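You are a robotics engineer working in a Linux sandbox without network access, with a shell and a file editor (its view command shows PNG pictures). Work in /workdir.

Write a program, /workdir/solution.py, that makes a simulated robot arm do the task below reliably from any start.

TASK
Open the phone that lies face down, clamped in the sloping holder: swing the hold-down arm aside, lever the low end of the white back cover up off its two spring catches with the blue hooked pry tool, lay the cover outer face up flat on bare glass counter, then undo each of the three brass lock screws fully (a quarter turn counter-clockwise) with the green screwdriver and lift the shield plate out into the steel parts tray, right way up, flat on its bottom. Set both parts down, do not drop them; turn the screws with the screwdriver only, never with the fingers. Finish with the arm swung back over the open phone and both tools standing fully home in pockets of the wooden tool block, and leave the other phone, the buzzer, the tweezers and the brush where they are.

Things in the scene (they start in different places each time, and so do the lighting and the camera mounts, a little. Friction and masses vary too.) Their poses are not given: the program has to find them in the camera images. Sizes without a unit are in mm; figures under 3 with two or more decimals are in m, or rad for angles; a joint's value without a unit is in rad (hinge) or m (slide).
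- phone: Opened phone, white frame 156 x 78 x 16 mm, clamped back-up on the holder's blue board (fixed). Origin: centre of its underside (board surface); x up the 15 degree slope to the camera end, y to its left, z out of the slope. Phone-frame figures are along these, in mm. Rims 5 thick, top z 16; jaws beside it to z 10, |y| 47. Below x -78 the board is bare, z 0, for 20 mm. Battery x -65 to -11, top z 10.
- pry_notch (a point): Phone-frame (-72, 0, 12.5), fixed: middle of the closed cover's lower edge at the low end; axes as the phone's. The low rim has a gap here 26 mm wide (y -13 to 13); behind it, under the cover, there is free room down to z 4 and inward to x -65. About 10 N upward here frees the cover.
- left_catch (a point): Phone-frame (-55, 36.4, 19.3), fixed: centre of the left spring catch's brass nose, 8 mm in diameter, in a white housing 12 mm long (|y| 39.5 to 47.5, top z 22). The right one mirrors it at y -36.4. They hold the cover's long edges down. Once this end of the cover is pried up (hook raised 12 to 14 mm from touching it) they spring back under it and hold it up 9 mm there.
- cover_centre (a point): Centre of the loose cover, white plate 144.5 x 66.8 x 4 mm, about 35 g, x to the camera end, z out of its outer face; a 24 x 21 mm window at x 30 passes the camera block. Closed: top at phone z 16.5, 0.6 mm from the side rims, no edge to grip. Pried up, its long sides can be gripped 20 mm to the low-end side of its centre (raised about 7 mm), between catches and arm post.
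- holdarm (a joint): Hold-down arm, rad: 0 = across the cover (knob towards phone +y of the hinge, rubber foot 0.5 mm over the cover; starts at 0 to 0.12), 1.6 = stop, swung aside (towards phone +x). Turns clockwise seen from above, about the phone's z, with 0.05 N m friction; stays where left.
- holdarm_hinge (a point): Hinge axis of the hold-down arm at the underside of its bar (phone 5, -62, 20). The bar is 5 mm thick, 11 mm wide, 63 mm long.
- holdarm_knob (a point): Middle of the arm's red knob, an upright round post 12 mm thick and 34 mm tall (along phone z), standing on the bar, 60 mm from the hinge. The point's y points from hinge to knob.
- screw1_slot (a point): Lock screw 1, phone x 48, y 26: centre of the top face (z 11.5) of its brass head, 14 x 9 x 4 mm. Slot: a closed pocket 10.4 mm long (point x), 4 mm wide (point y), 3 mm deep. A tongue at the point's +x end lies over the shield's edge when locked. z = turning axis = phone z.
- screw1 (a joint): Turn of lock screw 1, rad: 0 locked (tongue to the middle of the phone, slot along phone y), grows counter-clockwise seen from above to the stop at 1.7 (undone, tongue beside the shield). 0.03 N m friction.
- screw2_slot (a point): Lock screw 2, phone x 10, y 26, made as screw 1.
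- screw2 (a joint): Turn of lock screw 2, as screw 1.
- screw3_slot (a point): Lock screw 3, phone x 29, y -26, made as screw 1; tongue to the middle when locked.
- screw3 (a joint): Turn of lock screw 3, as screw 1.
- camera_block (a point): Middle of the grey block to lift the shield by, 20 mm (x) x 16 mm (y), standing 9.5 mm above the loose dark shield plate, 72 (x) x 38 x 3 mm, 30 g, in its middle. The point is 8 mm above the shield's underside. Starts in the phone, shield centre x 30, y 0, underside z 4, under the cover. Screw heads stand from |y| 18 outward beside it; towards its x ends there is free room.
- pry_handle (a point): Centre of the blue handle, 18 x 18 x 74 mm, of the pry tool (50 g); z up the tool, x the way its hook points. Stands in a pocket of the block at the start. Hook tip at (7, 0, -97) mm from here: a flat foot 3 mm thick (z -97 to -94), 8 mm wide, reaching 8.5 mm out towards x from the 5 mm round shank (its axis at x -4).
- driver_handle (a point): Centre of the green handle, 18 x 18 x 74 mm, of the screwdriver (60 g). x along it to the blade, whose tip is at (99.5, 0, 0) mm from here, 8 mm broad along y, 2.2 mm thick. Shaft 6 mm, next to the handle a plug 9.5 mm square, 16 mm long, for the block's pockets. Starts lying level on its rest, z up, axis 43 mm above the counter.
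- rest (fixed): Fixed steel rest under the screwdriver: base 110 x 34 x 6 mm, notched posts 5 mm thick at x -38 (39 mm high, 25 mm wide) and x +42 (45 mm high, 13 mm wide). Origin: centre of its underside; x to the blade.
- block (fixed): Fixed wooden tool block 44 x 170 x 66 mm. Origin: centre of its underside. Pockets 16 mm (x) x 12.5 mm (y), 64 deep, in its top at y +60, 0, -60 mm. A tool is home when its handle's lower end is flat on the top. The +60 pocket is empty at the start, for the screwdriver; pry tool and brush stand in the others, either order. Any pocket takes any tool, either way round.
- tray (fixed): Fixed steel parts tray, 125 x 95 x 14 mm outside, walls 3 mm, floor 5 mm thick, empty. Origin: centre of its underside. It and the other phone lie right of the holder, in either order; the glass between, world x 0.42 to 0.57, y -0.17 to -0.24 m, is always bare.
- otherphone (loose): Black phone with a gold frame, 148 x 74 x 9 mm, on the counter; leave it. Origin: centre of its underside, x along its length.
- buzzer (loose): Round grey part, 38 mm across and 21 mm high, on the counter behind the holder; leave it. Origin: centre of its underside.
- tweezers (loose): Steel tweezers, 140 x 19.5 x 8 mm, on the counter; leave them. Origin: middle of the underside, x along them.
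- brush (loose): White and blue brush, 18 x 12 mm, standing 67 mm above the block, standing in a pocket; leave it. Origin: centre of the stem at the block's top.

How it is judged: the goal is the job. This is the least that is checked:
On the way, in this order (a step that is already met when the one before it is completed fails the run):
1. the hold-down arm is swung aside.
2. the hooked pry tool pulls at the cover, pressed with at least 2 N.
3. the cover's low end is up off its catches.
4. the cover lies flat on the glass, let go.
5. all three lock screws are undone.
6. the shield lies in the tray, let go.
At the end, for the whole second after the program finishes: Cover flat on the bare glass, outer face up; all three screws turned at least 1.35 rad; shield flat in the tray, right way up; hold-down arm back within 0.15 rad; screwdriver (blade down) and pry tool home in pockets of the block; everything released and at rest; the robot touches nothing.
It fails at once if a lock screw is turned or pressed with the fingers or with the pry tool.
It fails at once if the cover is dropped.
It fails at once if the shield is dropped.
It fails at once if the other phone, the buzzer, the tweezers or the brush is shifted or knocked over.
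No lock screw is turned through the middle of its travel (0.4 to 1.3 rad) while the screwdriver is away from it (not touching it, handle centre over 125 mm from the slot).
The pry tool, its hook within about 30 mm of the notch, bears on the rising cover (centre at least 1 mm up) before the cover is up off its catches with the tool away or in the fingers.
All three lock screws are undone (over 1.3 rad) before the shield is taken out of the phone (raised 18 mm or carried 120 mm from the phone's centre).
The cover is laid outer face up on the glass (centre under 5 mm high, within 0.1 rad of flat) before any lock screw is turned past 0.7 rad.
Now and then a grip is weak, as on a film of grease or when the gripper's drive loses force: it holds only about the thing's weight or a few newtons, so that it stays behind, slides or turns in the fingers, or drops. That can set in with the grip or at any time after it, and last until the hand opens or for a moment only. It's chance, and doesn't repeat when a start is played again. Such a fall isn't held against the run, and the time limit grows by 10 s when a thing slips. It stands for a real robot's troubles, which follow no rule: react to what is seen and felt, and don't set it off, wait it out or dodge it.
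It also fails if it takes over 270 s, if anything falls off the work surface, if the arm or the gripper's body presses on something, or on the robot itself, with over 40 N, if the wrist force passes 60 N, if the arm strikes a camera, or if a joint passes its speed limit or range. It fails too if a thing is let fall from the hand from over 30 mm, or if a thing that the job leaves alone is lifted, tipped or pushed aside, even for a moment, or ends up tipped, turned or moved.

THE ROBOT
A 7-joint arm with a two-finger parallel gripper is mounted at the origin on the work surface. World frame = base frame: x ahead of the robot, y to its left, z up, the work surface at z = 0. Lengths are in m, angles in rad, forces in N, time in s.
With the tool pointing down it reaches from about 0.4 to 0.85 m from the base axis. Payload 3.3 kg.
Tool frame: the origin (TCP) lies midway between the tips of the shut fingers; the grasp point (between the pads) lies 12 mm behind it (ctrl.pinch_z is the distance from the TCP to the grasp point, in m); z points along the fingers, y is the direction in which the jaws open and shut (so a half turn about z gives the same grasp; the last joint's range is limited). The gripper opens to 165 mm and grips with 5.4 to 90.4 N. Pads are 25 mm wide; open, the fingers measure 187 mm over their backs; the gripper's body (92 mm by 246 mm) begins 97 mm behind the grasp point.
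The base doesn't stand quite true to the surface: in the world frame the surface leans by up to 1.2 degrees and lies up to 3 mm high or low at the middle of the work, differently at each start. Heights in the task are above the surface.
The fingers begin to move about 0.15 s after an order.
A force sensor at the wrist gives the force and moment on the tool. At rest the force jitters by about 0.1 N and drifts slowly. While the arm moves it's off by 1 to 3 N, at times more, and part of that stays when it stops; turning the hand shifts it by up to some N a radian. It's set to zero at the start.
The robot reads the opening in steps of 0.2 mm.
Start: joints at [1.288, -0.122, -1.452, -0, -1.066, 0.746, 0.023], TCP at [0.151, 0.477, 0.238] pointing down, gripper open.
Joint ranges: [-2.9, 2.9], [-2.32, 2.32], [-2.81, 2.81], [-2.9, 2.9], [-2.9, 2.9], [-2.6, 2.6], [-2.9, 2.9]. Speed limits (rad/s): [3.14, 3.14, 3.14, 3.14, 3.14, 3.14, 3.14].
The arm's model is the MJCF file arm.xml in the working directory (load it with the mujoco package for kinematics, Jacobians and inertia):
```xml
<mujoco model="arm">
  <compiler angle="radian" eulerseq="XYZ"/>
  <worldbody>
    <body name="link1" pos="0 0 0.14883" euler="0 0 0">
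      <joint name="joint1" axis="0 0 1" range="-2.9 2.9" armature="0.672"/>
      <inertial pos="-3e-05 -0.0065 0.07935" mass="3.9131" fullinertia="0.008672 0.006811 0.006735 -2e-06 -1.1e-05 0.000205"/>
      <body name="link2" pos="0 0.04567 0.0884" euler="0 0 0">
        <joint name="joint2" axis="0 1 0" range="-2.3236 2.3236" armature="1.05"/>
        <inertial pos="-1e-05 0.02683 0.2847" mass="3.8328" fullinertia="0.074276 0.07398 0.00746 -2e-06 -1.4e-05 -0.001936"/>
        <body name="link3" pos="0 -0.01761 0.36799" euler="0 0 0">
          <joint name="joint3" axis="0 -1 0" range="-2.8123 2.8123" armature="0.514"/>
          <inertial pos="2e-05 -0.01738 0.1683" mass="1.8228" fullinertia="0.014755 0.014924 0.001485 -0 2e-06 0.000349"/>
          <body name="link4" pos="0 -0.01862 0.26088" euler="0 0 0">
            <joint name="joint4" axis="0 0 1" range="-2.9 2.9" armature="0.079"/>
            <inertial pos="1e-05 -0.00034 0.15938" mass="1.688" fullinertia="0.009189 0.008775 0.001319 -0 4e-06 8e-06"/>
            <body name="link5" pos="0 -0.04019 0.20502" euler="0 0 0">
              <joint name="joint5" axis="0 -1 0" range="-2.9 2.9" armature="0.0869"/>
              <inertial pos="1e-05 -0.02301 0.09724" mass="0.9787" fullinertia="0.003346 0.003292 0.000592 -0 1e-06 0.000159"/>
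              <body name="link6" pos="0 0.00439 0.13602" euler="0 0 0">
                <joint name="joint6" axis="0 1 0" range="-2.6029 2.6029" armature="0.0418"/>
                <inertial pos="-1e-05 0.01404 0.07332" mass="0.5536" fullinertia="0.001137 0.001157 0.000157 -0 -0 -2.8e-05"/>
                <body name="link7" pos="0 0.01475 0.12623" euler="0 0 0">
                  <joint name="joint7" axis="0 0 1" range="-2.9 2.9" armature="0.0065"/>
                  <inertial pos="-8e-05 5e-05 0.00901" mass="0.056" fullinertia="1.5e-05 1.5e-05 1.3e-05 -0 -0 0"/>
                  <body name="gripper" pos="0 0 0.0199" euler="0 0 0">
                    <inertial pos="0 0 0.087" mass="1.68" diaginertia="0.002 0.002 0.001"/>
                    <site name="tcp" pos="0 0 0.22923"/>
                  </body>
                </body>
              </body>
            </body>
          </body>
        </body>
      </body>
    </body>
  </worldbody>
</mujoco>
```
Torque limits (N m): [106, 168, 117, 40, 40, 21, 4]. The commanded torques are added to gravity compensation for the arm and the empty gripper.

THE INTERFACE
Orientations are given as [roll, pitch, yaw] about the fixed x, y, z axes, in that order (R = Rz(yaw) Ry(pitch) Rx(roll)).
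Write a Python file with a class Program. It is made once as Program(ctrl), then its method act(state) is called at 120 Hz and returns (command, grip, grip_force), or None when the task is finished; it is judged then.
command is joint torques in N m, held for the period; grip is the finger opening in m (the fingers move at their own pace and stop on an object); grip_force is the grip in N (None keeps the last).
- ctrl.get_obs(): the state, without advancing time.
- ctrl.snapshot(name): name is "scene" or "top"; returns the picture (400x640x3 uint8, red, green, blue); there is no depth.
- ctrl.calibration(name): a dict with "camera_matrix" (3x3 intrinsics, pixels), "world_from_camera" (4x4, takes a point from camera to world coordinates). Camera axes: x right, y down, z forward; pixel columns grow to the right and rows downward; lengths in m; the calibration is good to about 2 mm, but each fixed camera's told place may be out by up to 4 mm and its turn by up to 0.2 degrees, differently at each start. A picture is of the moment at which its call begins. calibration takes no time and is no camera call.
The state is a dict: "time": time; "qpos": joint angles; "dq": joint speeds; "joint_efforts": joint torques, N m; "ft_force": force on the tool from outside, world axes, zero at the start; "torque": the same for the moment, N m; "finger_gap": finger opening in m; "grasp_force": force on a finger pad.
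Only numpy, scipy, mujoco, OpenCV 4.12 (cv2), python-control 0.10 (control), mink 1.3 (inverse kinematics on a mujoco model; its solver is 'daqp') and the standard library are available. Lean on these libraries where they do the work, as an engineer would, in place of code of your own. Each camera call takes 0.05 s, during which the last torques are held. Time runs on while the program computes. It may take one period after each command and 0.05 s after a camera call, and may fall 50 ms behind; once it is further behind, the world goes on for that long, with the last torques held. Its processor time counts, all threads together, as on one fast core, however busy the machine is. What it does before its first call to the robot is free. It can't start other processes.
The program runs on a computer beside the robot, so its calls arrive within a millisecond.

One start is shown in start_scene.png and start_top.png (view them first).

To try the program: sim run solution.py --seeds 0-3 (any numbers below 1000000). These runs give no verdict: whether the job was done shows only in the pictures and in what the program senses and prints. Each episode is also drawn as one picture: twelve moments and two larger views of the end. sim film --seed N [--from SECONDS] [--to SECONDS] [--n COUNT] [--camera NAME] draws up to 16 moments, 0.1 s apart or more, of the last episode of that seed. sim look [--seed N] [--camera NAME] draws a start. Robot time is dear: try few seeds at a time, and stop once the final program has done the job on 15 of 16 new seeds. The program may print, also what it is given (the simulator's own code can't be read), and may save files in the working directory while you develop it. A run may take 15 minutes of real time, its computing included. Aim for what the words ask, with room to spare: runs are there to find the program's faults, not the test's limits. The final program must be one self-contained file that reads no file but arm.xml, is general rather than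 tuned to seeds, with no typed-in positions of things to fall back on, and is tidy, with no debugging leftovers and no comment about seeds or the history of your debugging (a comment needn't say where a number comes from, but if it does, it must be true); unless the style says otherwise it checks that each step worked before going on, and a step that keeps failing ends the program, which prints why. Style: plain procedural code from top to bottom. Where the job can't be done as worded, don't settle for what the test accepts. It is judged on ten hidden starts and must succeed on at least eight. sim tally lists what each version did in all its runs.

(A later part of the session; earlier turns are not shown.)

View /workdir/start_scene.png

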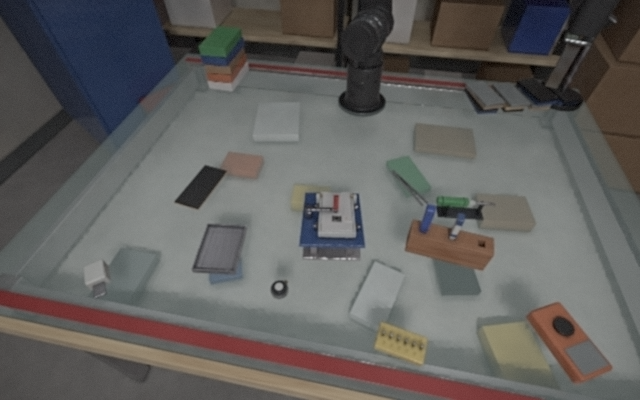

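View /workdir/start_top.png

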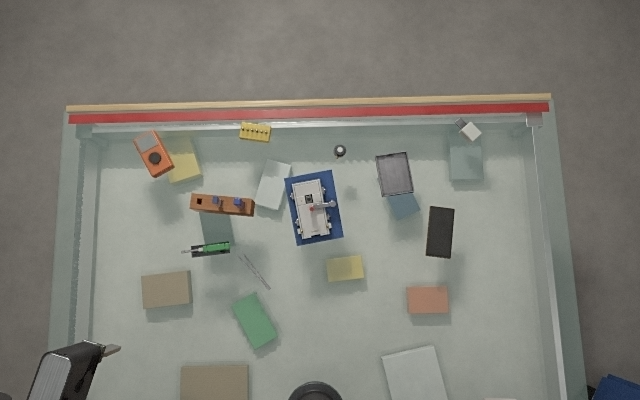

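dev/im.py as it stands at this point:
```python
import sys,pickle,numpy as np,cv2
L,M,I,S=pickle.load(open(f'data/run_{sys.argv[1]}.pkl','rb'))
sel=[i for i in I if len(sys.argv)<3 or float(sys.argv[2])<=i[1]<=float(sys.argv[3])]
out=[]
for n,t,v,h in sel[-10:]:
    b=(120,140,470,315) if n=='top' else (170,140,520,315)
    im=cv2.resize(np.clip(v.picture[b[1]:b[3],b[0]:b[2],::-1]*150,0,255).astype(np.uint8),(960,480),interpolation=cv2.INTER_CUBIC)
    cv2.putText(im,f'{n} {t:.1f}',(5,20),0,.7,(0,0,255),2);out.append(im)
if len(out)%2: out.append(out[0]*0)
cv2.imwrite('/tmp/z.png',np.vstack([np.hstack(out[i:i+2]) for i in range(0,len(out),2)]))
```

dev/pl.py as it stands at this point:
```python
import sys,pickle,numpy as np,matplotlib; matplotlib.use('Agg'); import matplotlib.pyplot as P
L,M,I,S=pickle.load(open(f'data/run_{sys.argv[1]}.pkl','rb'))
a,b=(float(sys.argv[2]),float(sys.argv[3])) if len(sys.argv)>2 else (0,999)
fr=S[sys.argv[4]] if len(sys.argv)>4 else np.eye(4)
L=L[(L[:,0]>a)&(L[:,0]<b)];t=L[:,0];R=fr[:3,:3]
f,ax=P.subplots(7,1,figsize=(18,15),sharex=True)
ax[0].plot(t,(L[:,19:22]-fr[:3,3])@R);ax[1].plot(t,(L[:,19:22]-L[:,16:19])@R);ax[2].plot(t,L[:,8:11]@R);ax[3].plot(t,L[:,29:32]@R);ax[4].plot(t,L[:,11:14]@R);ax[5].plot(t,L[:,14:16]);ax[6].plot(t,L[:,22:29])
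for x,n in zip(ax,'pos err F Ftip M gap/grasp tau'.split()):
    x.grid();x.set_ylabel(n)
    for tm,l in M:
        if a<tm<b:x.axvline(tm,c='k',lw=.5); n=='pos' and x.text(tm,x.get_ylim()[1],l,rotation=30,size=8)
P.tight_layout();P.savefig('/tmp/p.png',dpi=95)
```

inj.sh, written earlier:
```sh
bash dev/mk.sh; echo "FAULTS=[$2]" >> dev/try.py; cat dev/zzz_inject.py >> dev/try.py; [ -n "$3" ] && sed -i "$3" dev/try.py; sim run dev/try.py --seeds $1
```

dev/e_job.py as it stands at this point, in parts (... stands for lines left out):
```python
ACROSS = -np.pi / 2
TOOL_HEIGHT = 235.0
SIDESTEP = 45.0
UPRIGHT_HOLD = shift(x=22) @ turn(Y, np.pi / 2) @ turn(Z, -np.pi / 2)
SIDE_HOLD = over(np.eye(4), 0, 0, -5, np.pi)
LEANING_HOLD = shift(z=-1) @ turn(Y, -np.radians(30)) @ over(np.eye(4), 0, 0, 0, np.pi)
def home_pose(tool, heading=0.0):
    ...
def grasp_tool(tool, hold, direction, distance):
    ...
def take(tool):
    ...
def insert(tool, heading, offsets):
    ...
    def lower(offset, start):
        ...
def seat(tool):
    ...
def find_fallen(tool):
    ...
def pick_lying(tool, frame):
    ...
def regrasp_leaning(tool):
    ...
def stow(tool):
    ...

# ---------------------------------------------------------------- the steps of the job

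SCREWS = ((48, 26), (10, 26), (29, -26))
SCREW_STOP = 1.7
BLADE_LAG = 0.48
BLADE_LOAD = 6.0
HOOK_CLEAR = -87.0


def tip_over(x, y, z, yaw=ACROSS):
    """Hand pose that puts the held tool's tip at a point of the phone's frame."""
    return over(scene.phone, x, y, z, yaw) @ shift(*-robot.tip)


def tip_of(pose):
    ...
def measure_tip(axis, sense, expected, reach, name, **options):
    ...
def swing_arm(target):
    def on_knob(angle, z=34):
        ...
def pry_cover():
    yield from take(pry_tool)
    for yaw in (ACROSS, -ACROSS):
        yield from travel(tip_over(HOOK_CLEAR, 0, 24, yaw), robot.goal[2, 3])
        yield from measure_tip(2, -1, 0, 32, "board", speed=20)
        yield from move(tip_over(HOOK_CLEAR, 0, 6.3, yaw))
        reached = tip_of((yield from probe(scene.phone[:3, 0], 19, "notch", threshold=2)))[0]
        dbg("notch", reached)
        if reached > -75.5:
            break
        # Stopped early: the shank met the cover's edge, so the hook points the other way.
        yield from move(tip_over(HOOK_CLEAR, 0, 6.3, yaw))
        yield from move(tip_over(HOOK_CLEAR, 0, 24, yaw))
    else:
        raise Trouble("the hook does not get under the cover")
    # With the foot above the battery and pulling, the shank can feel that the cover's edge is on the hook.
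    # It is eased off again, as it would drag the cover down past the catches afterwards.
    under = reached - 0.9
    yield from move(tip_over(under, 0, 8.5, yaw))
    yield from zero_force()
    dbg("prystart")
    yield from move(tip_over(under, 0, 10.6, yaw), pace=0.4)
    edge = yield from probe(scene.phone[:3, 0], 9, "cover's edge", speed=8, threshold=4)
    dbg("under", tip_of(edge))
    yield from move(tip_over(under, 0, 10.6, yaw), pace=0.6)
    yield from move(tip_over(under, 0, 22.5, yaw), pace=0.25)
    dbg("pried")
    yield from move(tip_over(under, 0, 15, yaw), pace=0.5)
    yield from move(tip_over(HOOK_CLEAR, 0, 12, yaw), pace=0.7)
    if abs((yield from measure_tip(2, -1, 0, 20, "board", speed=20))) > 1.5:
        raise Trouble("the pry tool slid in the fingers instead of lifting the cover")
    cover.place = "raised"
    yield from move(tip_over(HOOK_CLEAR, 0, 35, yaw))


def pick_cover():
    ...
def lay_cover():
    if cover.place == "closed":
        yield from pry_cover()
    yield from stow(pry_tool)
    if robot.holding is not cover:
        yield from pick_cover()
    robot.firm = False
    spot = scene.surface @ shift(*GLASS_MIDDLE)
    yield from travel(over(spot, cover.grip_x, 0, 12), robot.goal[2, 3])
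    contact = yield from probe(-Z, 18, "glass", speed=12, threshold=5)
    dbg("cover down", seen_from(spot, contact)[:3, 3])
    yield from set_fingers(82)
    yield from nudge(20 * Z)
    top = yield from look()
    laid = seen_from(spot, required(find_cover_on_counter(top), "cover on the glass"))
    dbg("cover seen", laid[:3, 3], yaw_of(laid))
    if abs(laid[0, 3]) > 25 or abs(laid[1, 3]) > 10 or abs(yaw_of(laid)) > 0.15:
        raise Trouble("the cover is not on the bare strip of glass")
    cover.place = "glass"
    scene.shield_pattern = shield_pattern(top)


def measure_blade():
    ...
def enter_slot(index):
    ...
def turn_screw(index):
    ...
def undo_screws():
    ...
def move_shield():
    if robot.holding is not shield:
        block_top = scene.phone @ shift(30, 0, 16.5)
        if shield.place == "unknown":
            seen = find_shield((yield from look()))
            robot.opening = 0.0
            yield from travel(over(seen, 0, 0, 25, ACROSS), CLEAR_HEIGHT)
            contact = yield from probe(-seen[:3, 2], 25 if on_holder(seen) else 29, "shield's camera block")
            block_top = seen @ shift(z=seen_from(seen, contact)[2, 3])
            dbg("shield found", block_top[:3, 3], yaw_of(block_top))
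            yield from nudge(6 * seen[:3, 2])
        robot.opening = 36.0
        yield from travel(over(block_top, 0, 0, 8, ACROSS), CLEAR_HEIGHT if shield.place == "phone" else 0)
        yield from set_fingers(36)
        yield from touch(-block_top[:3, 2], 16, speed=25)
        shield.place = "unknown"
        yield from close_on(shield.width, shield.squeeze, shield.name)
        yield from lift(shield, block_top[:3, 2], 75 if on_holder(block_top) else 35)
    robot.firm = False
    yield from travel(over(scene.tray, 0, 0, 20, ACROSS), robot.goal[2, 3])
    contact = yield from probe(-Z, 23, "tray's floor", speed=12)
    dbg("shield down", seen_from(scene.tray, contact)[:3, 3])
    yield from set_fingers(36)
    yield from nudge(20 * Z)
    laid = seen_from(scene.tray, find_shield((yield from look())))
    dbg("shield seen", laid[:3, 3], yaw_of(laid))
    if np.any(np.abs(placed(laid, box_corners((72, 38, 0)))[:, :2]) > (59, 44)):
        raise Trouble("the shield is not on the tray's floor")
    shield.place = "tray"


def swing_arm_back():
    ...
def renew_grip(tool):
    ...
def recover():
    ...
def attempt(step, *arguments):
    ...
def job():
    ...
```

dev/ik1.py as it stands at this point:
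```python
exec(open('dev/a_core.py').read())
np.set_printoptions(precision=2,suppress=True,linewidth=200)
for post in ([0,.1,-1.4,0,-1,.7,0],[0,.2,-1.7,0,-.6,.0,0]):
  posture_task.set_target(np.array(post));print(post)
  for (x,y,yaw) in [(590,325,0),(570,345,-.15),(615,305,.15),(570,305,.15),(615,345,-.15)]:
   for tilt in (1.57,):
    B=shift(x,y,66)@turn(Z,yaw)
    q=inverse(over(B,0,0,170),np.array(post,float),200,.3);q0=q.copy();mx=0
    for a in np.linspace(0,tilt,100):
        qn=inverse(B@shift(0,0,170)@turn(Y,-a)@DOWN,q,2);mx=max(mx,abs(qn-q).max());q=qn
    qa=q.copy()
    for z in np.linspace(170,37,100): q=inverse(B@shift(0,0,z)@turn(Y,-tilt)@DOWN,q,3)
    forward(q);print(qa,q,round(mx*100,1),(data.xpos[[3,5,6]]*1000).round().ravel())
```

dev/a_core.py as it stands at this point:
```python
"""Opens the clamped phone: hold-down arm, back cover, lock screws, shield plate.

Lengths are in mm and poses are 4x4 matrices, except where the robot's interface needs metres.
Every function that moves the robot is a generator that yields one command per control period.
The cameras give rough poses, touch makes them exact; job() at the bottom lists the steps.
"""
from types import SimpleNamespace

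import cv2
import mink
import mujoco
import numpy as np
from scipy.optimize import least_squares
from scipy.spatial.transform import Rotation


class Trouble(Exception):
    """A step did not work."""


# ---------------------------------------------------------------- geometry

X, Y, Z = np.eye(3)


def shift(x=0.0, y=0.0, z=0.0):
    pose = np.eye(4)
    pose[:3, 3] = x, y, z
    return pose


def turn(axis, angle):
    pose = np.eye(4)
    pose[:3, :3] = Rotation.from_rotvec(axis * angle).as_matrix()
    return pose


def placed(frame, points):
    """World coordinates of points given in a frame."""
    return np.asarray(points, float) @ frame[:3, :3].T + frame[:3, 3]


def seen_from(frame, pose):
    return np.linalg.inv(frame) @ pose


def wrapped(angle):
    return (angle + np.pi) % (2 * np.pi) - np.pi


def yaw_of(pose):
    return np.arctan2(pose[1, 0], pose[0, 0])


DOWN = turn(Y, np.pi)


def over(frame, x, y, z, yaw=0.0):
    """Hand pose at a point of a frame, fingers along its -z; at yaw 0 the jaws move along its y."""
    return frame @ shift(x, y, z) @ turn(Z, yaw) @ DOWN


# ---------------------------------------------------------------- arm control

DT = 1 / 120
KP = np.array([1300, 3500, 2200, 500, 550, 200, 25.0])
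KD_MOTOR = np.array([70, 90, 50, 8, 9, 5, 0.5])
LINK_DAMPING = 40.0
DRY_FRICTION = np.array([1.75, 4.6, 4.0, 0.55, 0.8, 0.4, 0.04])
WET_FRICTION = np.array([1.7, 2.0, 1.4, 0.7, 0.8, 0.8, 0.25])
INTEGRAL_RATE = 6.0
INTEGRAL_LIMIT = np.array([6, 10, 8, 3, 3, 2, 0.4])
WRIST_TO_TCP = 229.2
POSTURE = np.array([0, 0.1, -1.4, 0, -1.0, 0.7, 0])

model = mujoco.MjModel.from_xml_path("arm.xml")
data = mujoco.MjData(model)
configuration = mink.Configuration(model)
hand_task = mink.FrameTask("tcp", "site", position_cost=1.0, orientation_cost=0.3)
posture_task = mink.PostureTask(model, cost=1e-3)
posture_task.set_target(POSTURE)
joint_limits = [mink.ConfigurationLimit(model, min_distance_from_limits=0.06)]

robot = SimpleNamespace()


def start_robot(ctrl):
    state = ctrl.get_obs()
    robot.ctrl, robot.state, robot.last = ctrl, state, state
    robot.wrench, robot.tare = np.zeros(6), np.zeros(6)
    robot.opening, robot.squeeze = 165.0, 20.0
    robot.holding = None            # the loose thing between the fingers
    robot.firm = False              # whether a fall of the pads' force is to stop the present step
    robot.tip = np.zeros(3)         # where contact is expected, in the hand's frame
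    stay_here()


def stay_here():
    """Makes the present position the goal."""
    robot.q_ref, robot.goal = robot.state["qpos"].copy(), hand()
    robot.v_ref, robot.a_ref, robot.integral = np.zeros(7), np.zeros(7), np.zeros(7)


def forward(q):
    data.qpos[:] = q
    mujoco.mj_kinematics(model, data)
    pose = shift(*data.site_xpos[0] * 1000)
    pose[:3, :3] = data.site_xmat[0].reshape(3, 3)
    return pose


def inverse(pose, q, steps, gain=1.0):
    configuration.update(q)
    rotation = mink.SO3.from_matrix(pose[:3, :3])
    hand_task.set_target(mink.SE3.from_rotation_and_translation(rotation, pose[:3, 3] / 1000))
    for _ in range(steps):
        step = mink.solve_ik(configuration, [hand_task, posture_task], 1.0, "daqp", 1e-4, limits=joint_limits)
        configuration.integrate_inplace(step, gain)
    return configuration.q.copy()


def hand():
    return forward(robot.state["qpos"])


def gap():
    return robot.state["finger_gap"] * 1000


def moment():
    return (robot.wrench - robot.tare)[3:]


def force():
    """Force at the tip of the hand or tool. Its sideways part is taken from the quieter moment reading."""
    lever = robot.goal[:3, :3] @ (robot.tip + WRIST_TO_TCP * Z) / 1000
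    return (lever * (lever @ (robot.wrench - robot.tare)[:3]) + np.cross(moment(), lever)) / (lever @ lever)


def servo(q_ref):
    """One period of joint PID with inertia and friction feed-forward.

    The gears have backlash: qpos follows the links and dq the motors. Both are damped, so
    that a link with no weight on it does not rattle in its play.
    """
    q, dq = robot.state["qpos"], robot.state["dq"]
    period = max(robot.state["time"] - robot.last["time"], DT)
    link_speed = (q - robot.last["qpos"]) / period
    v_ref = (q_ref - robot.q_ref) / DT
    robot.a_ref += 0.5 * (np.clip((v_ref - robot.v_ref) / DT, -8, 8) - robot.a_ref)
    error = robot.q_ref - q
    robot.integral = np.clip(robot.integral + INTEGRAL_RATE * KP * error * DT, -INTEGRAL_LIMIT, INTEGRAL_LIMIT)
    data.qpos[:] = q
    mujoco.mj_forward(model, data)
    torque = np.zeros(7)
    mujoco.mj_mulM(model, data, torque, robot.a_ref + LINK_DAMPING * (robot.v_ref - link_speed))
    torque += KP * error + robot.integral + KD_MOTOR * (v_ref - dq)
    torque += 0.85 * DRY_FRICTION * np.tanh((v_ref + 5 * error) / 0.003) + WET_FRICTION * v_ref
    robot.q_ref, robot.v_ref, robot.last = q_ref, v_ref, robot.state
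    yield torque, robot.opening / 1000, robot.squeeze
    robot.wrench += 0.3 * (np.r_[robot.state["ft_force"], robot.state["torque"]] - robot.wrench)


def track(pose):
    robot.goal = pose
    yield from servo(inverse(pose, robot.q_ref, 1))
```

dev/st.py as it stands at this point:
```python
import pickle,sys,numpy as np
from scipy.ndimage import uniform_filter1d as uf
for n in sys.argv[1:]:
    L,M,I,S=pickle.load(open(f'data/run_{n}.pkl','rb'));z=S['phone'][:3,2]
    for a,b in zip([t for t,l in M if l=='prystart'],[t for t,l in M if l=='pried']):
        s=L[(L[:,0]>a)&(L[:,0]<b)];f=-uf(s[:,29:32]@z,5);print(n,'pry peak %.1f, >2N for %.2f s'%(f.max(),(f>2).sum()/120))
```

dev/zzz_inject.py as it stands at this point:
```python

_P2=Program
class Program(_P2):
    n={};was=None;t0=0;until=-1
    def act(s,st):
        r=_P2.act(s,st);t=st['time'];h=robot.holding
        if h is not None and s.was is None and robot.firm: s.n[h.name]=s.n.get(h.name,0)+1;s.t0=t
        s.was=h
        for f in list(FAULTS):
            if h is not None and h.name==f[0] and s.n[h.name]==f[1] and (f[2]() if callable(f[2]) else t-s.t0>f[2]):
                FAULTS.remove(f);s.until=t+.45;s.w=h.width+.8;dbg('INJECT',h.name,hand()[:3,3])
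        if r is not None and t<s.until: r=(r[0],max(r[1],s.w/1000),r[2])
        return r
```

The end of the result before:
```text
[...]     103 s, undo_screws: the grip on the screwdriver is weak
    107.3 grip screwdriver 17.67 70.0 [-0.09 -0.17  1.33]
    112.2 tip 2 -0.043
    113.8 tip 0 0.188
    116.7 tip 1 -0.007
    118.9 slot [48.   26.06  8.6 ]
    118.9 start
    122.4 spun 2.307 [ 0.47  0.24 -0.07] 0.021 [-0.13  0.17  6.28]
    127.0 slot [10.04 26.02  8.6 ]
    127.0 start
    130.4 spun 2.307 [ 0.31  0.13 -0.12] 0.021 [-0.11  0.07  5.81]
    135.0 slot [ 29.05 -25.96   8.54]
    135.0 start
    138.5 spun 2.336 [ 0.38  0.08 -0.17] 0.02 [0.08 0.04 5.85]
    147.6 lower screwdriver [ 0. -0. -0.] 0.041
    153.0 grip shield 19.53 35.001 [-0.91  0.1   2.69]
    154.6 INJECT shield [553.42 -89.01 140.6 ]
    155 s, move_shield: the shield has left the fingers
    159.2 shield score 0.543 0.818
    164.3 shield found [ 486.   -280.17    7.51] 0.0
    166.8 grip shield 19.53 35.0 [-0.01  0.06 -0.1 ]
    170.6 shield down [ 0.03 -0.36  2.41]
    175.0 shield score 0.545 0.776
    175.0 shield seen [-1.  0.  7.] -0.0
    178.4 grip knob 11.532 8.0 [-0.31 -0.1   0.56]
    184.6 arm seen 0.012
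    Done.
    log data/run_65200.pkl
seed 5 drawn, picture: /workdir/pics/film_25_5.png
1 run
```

```bash
cd /workdir; python dev/im.py 65200 60 200;  python dev/pl.py 65200 68 77 phone; python dev/st.py 65200 90153
```

View /tmp/z.png

View /tmp/p.png

```text
65200 pry peak 1.9, >2N for 0.00 s
90153 pry peak 2.2, >2N for 0.07 s
```

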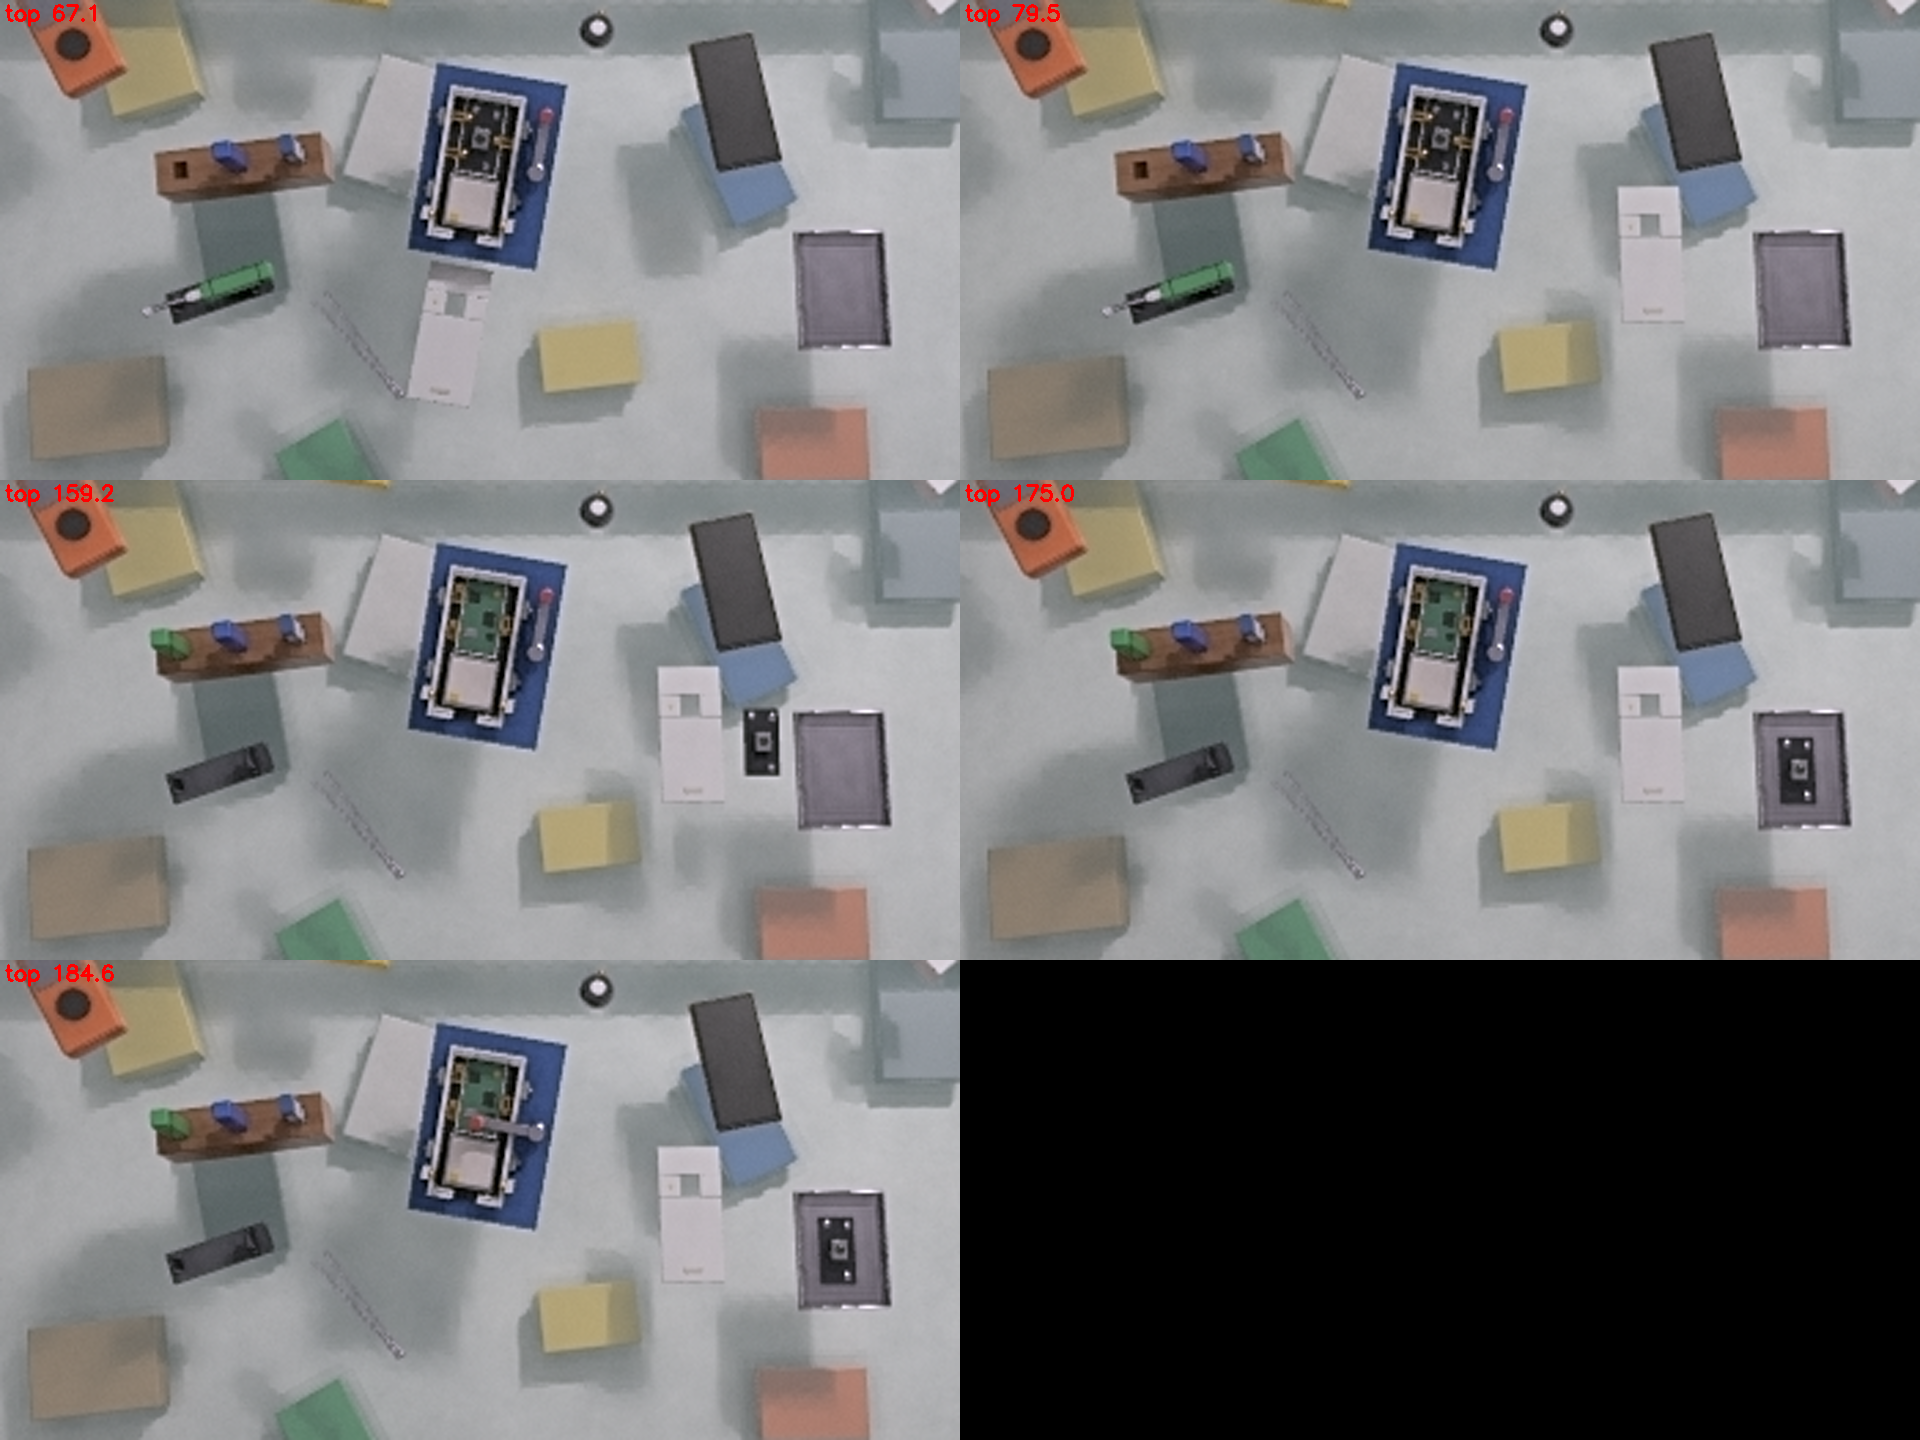

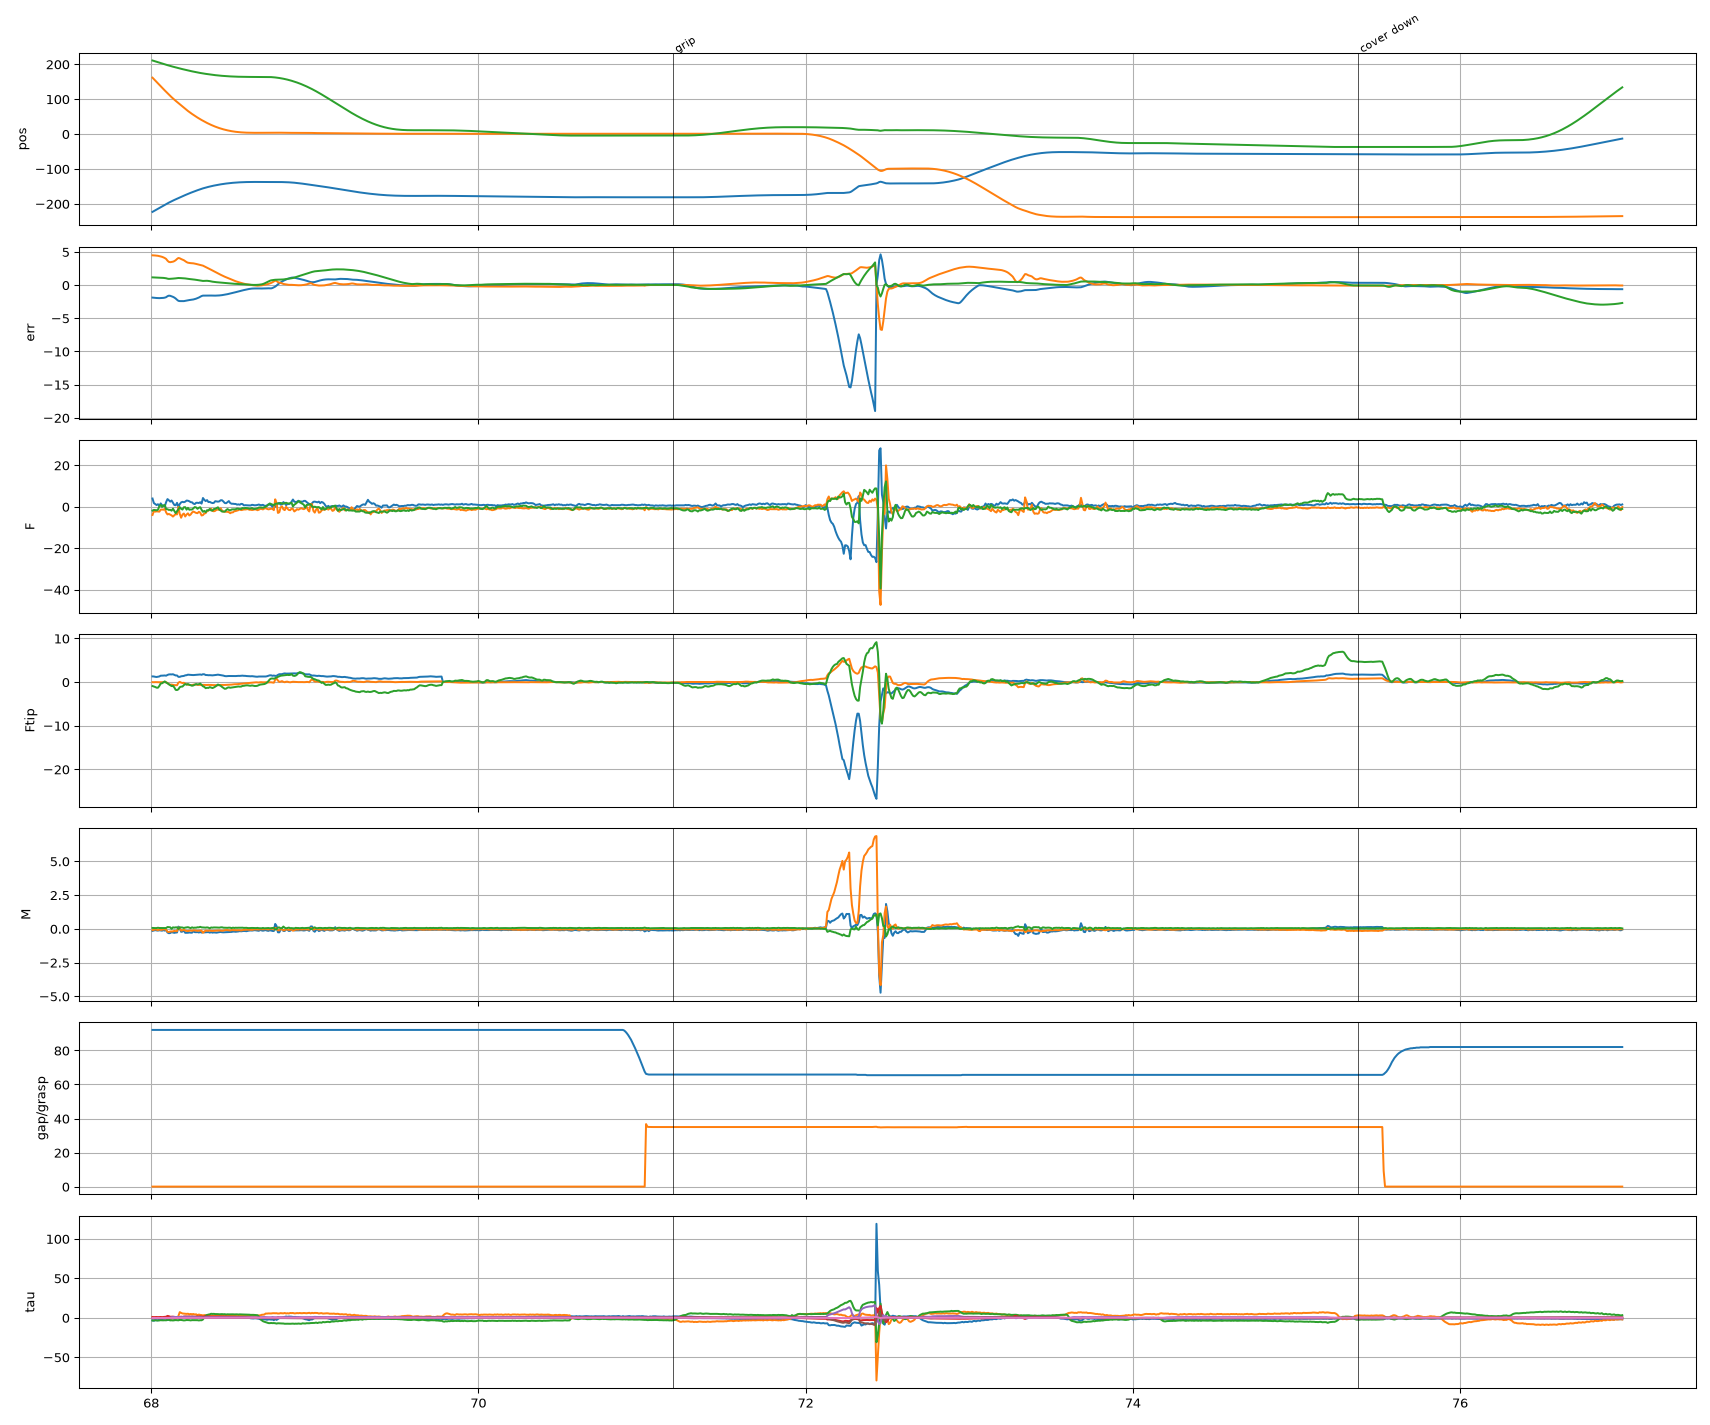

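```bash
cd /workdir; python - <<'E'
s=open('dev/e_job.py').read()
s=s.replace('over(spot, cover.grip_x, 0, 12), robot.goal[2, 3])','over(spot, cover.grip_x, 0, 12), PART_HEIGHT)').replace('over(scene.tray, 0, 0, 20, ACROSS), robot.goal[2, 3])','over(scene.tray, 0, 0, 20, ACROSS), PART_HEIGHT)').replace('HOOK_CLEAR = -87.0','HOOK_CLEAR = -87.0\nPART_HEIGHT = 140.0')
open('dev/e_job.py','w').write(s)
s=open('dev/a_core.py').read()
s=s.replace('''"""Makes the present position the goal."""''','''"""Makes the present position the goal and sheds half the speed; brake() does the rest."""''').replace('robot.integral = np.zeros(7), np.zeros(7), np.zeros(7)','robot.integral = robot.state["dq"] / 2, np.zeros(7), np.zeros(7)')
open('dev/a_core.py','w').write(s)
E
sed -i 's/s.n\[h.name\]==f\[1\]/f[1] in (None,s.n[h.name])/' dev/zzz_inject.py
cat > dev/st.py <<'E'
import pickle,sys,numpy as np
from scipy.ndimage import uniform_filter1d as uf
for n in sys.argv[1:]:
    L,M,I,S=pickle.load(open(f'data/run_{n}.pkl','rb'));R=S['phone'][:3,:3]
    for b in [t for t,l in M if l=='pried']:
        a=max(t for t,l in M if l=='prystart' and t<b)
        s=L[(L[:,0]>a-.1)&(L[:,0]<b)];f=uf((s[:,8:11]-s[:12,8:11].mean(0))@R,5,axis=0);print(n,'pull peak %.1f, >2N for %.2f s; total peak %.1f'%((-f[:,2]).max(),(-f[:,2]>2).sum()/120,np.linalg.norm(f,axis=1).max()))
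E
python dev/st.py 65200 90153
bash dev/inj.sh 6 "('pry tool',None,lambda:abs(tip_of(robot.goal)-(-72,0,12))@(1,1,1)<2.5),('cover',None,lambda:robot.goal[1,3]<-120),('screwdriver',None,lambda:robot.goal[2,2]>-.7)" 's/for yaw in (ACROSS, -ACROSS)/for yaw in (-ACROSS, ACROSS)/' &
sleep 2; wait
bash dev/inj.sh 7 "('screwdriver',None,lambda:scene.screw_angles[0]>.1),('screwdriver',None,lambda:scene.screws_undone==3 and robot.goal[1,3]>150),('shield',None,0.5)"
```

```text
65200 pull peak 2.8, >2N for 0.54 s; total peak 4.6
90153 pull peak 2.6, >2N for 0.34 s; total peak 4.2
seed 6: stopped at 270.01 s: out of time (270.01 s, 0.13 s of it while the program computed)
  peaks (forces smoothed over 0.04 s; joint_speed as a share of its limit): {'wrist_N': 26.59, 'joint_speed': 0.71}
  printed:
    26.4 survey [  -1.41    0.35   99.99 1078.89] [ 2.51  1.19 -0.04] [-0.94 -0.04  0.07] 51.822 0.136 0.0
    30.2 grip knob 11.532 8.0 [-1.19  0.35  3.47]
    37.5 grip pry tool 17.67 70.0 [0.01 0.06 0.91]
    44.5 tip 2 0.081
    46.0 notch -77.696
    51.4 tip 2 0.002
    53.2 notch -71.744
    53.6 prystart
    54.1 INJECT pry tool [470.39  -6.61 119.41]
    54 s, pry_cover: the grip on the pry tool is weak
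    55.9 grip pry tool 17.67 69.846 [-0.02 -0.01 -0.33]
    63.1 lower pry tool [ 0. -0. -0.] 6.464
    65.9 lower pry tool [14.92  1.51 -0.2 ] 66.397
    69.6 lower pry tool [ 0. -0. -0.] 6.431
    73.1 grip pry tool 17.67 70.0 [-0.03  0.    1.79]
    80.1 tip 2 0.079
    81.5 notch -77.675
    87.0 tip 2 0.01
    88.8 notch -71.761
    89.2 prystart
    90.9 under [-69.22   0.02  10.29]
    92.9 pried
    95.1 tip 2 0.003
    101.7 lower pry tool [ 0. -0. -0.] -0.052
    107 s, lay_cover: the hand ran into something
    113.0 grip pry tool 17.67 70.0 [0.   0.04 1.59]
    120.0 tip 2 0.086
    121.5 notch -77.404
    126.9 tip 2 0.004
    128.7 notch -71.764
    129.1 prystart
    130.9 under [-69.24  -0.05  10.27]
    132.8 pried
    135.1 tip 2 0.001
    141.6 lower pry tool [ 0. -0. -0.] -0.107
    147 s, lay_cover: the hand ran into something
    152.9 grip pry tool 17.67 70.0 [0.13 0.02 1.62]
    159.9 tip 2 0.061
    161.4 notch -77.416
    166.8 tip 2 0.006
    168.7 notch -71.758
    169.1 prystart
    170.8 under [-69.24  -0.05  10.27]
    172.8 pried
    175.0 tip 2 -0.002
    181.6 lower pry tool [ 0. -0. -0.] -0.121
    187 s, lay_cover: the hand ran into something
    192.9 grip pry tool 17.67 70.0 [ 0.04 -0.11  2.05]
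    199.9 tip 2 0.069
    201.4 notch -77.415
    206.8 tip 2 0.009
    208.7 notch -71.764
    209.1 prystart
    210.8 under [-69.24  -0.05  10.28]
    212.8 pried
    215.0 tip 2 0.005
    221.6 lower pry tool [ 0. -0. -0.] -0.071
    227 s, lay_cover: the hand ran into something
    232.9 grip pry tool 17.67 70.0 [0.03 0.   1.42]
    239.9 tip 2 0.023
    241.4 notch -77.407
    246.8 tip 2 0.001
    248.6 notch -71.77
    249.0 prystart
    250.8 under [-69.24  -0.03  10.28]
    252.7 pried
    255.0 tip 2 0.006
    261.6 lower pry tool [ 0. -0. -0.] -0.116
    267 s, lay_cover: the hand ran into something
seed 6 drawn, picture: /workdir/pics/film_26_6.png
1 run
seed 7: ran (212.52 s, 0.17 s of it while the program computed)
  peaks (forces smoothed over 0.04 s; joint_speed as a share of its limit): {'wrist_N': 12.59, 'joint_speed': 0.66}
  printed:
    26.6 survey [   0.97    1.62   99.98 -335.21] [2.54 1.33 0.03] [-0.67 -0.25 -0.07] 51.76 0.115 -60.0
    30.4 grip knob 11.532 8.0 [-1.06  1.79  3.45]
    37.4 grip pry tool 17.67 70.0 [-0.48 -0.13  2.18]
    42.1 tip 2 0.343
    44.0 notch -71.706
    44.4 prystart
    46.1 under [-69.18  -0.31  10.27]
    48.0 pried
    50.3 tip 2 0.001
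    56.3 lower pry tool [ 0. -0. -0.] 0.131
    61.8 grip cover 65.844 35.0 [ 0.07  0.29 -0.01]
    66.3 cover down [-22.31  -0.27   0.07]
    70.5 cover seen [ 1. -1.  0.] -0.0
    74.2 grip screwdriver 17.67 70.447 [-2.68 -0.49  6.95]
    82.8 lower screwdriver [0. 0. 0.] 1.776
    88.6 grip screwdriver 17.67 70.0 [-0.03 -0.07  0.14]
    93.5 tip 2 -0.117
    95.2 tip 0 0.245
    98.0 tip 1 -0.103
    100.3 slot [48.01 26.07  8.54]
    100.3 start
    101.3 INJECT screwdriver [614.19  57.75 150.64]
    101 s, undo_screws: the grip on the screwdriver is weak
    106.0 lower screwdriver [ 0. -0. -0.] 60.189
    109.3 lower screwdriver [15.    0.07  0.15] 60.189
    111.0 lower screwdriver [ 0.01 -3.   -0.05] 60.059
    112.7 lower screwdriver [-0.01  3.    0.05] 60.191
    115.0 lower screwdriver [ 0.03 -6.   -0.1 ] 60.147
    116.4 lower screwdriver [-0.03  6.    0.1 ] 60.202
    118.7 lower screwdriver [ 0.04 -9.   -0.15] 60.136
    120.2 lower screwdriver [-0.04  9.    0.15] 60.061
    121.8 lower screwdriver [  0.06 -12.    -0.19] 60.053
    123.4 lower screwdriver [-0.06 12.    0.19] 59.524
    124 s, undo_screws: the screwdriver does not go into its pocket
    127.5 lower screwdriver [ 0. -0. -0.] 60.045
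    130.8 lower screwdriver [15.    0.07  0.15] 60.056
    132.6 lower screwdriver [ 0.01 -3.   -0.05] 60.139
    134.1 lower screwdriver [-0.01  3.    0.05] 60.293
    136.4 lower screwdriver [ 0.03 -6.   -0.1 ] 60.196
    137.9 lower screwdriver [-0.03  6.    0.1 ] 60.143
    140.0 lower screwdriver [ 0.04 -9.   -0.15] 60.078
    141.6 lower screwdriver [-0.04  9.    0.15] 60.137
    143.2 lower screwdriver [  0.06 -12.    -0.19] 60.125
    144.8 lower screwdriver [-0.06 12.    0.19] 59.588
    145 s, undo_screws: the screwdriver does not go into its pocket
    148.8 lower screwdriver [ 0. -0. -0.] 60.198
    152.1 lower screwdriver [15.    0.07  0.15] 60.053
    153.9 lower screwdriver [ 0.01 -3.   -0.05] 60.108
    155.6 lower screwdriver [-0.01  3.    0.05] 60.274
    157.9 lower screwdriver [ 0.03 -6.   -0.1 ] 60.179
    159.3 lower screwdriver [-0.03  6.    0.1 ] 60.144
    161.5 lower screwdriver [ 0.04 -9.   -0.15] 60.071
    163.0 lower screwdriver [-0.04  9.    0.15] 60.144
    164.7 lower screwdriver [  0.06 -12.    -0.19] 60.119
    166.2 lower screwdriver [-0.06 12.    0.19] 59.593
    167 s, undo_screws: the screwdriver does not go into its pocket
    170.3 lower screwdriver [ 0. -0. -0.] 60.045
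    173.6 lower screwdriver [15.    0.07  0.15] 60.183
    175.5 lower screwdriver [ 0.01 -3.   -0.05] 60.004
    177.1 lower screwdriver [-0.01  3.    0.05] 60.177
    179.4 lower screwdriver [ 0.03 -6.   -0.1 ] 60.066
    180.9 lower screwdriver [-0.03  6.    0.1 ] 60.195
    183.3 lower screwdriver [ 0.04 -9.   -0.15] 60.108
    184.8 lower screwdriver [-0.04  9.    0.15] 60.212
    187.0 lower screwdriver [  0.06 -12.    -0.19] 60.19
    188.6 lower screwdriver [-0.06 12.    0.19] 59.515
    189 s, undo_screws: the screwdriver does not go into its pocket
    192.7 lower screwdriver [ 0. -0. -0.] 60.052
    195.9 lower screwdriver [15.    0.07  0.15] 60.198
    197.8 lower screwdriver [ 0.01 -3.   -0.05] 60.185
    199.2 lower screwdriver [-0.01  3.    0.05] 60.241
    201.5 lower screwdriver [ 0.03 -6.   -0.1 ] 60.117
    203.0 lower screwdriver [-0.03  6.    0.1 ] 60.062
    205.2 lower screwdriver [ 0.04 -9.   -0.15] 60.135
    206.7 lower screwdriver [-0.04  9.    0.15] 60.216
    208.9 lower screwdriver [  0.06 -12.    -0.19] 60.025
    210.5 lower screwdriver [-0.06 12.    0.19] 59.674
    211 s, undo_screws: the screwdriver does not go into its pocket
    Giving up, undo_screws keeps failing: the screwdriver does not go into its pocket
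    log data/run_14197.pkl
seed 7 drawn, picture: /workdir/pics/film_27_7.png
1 run
```

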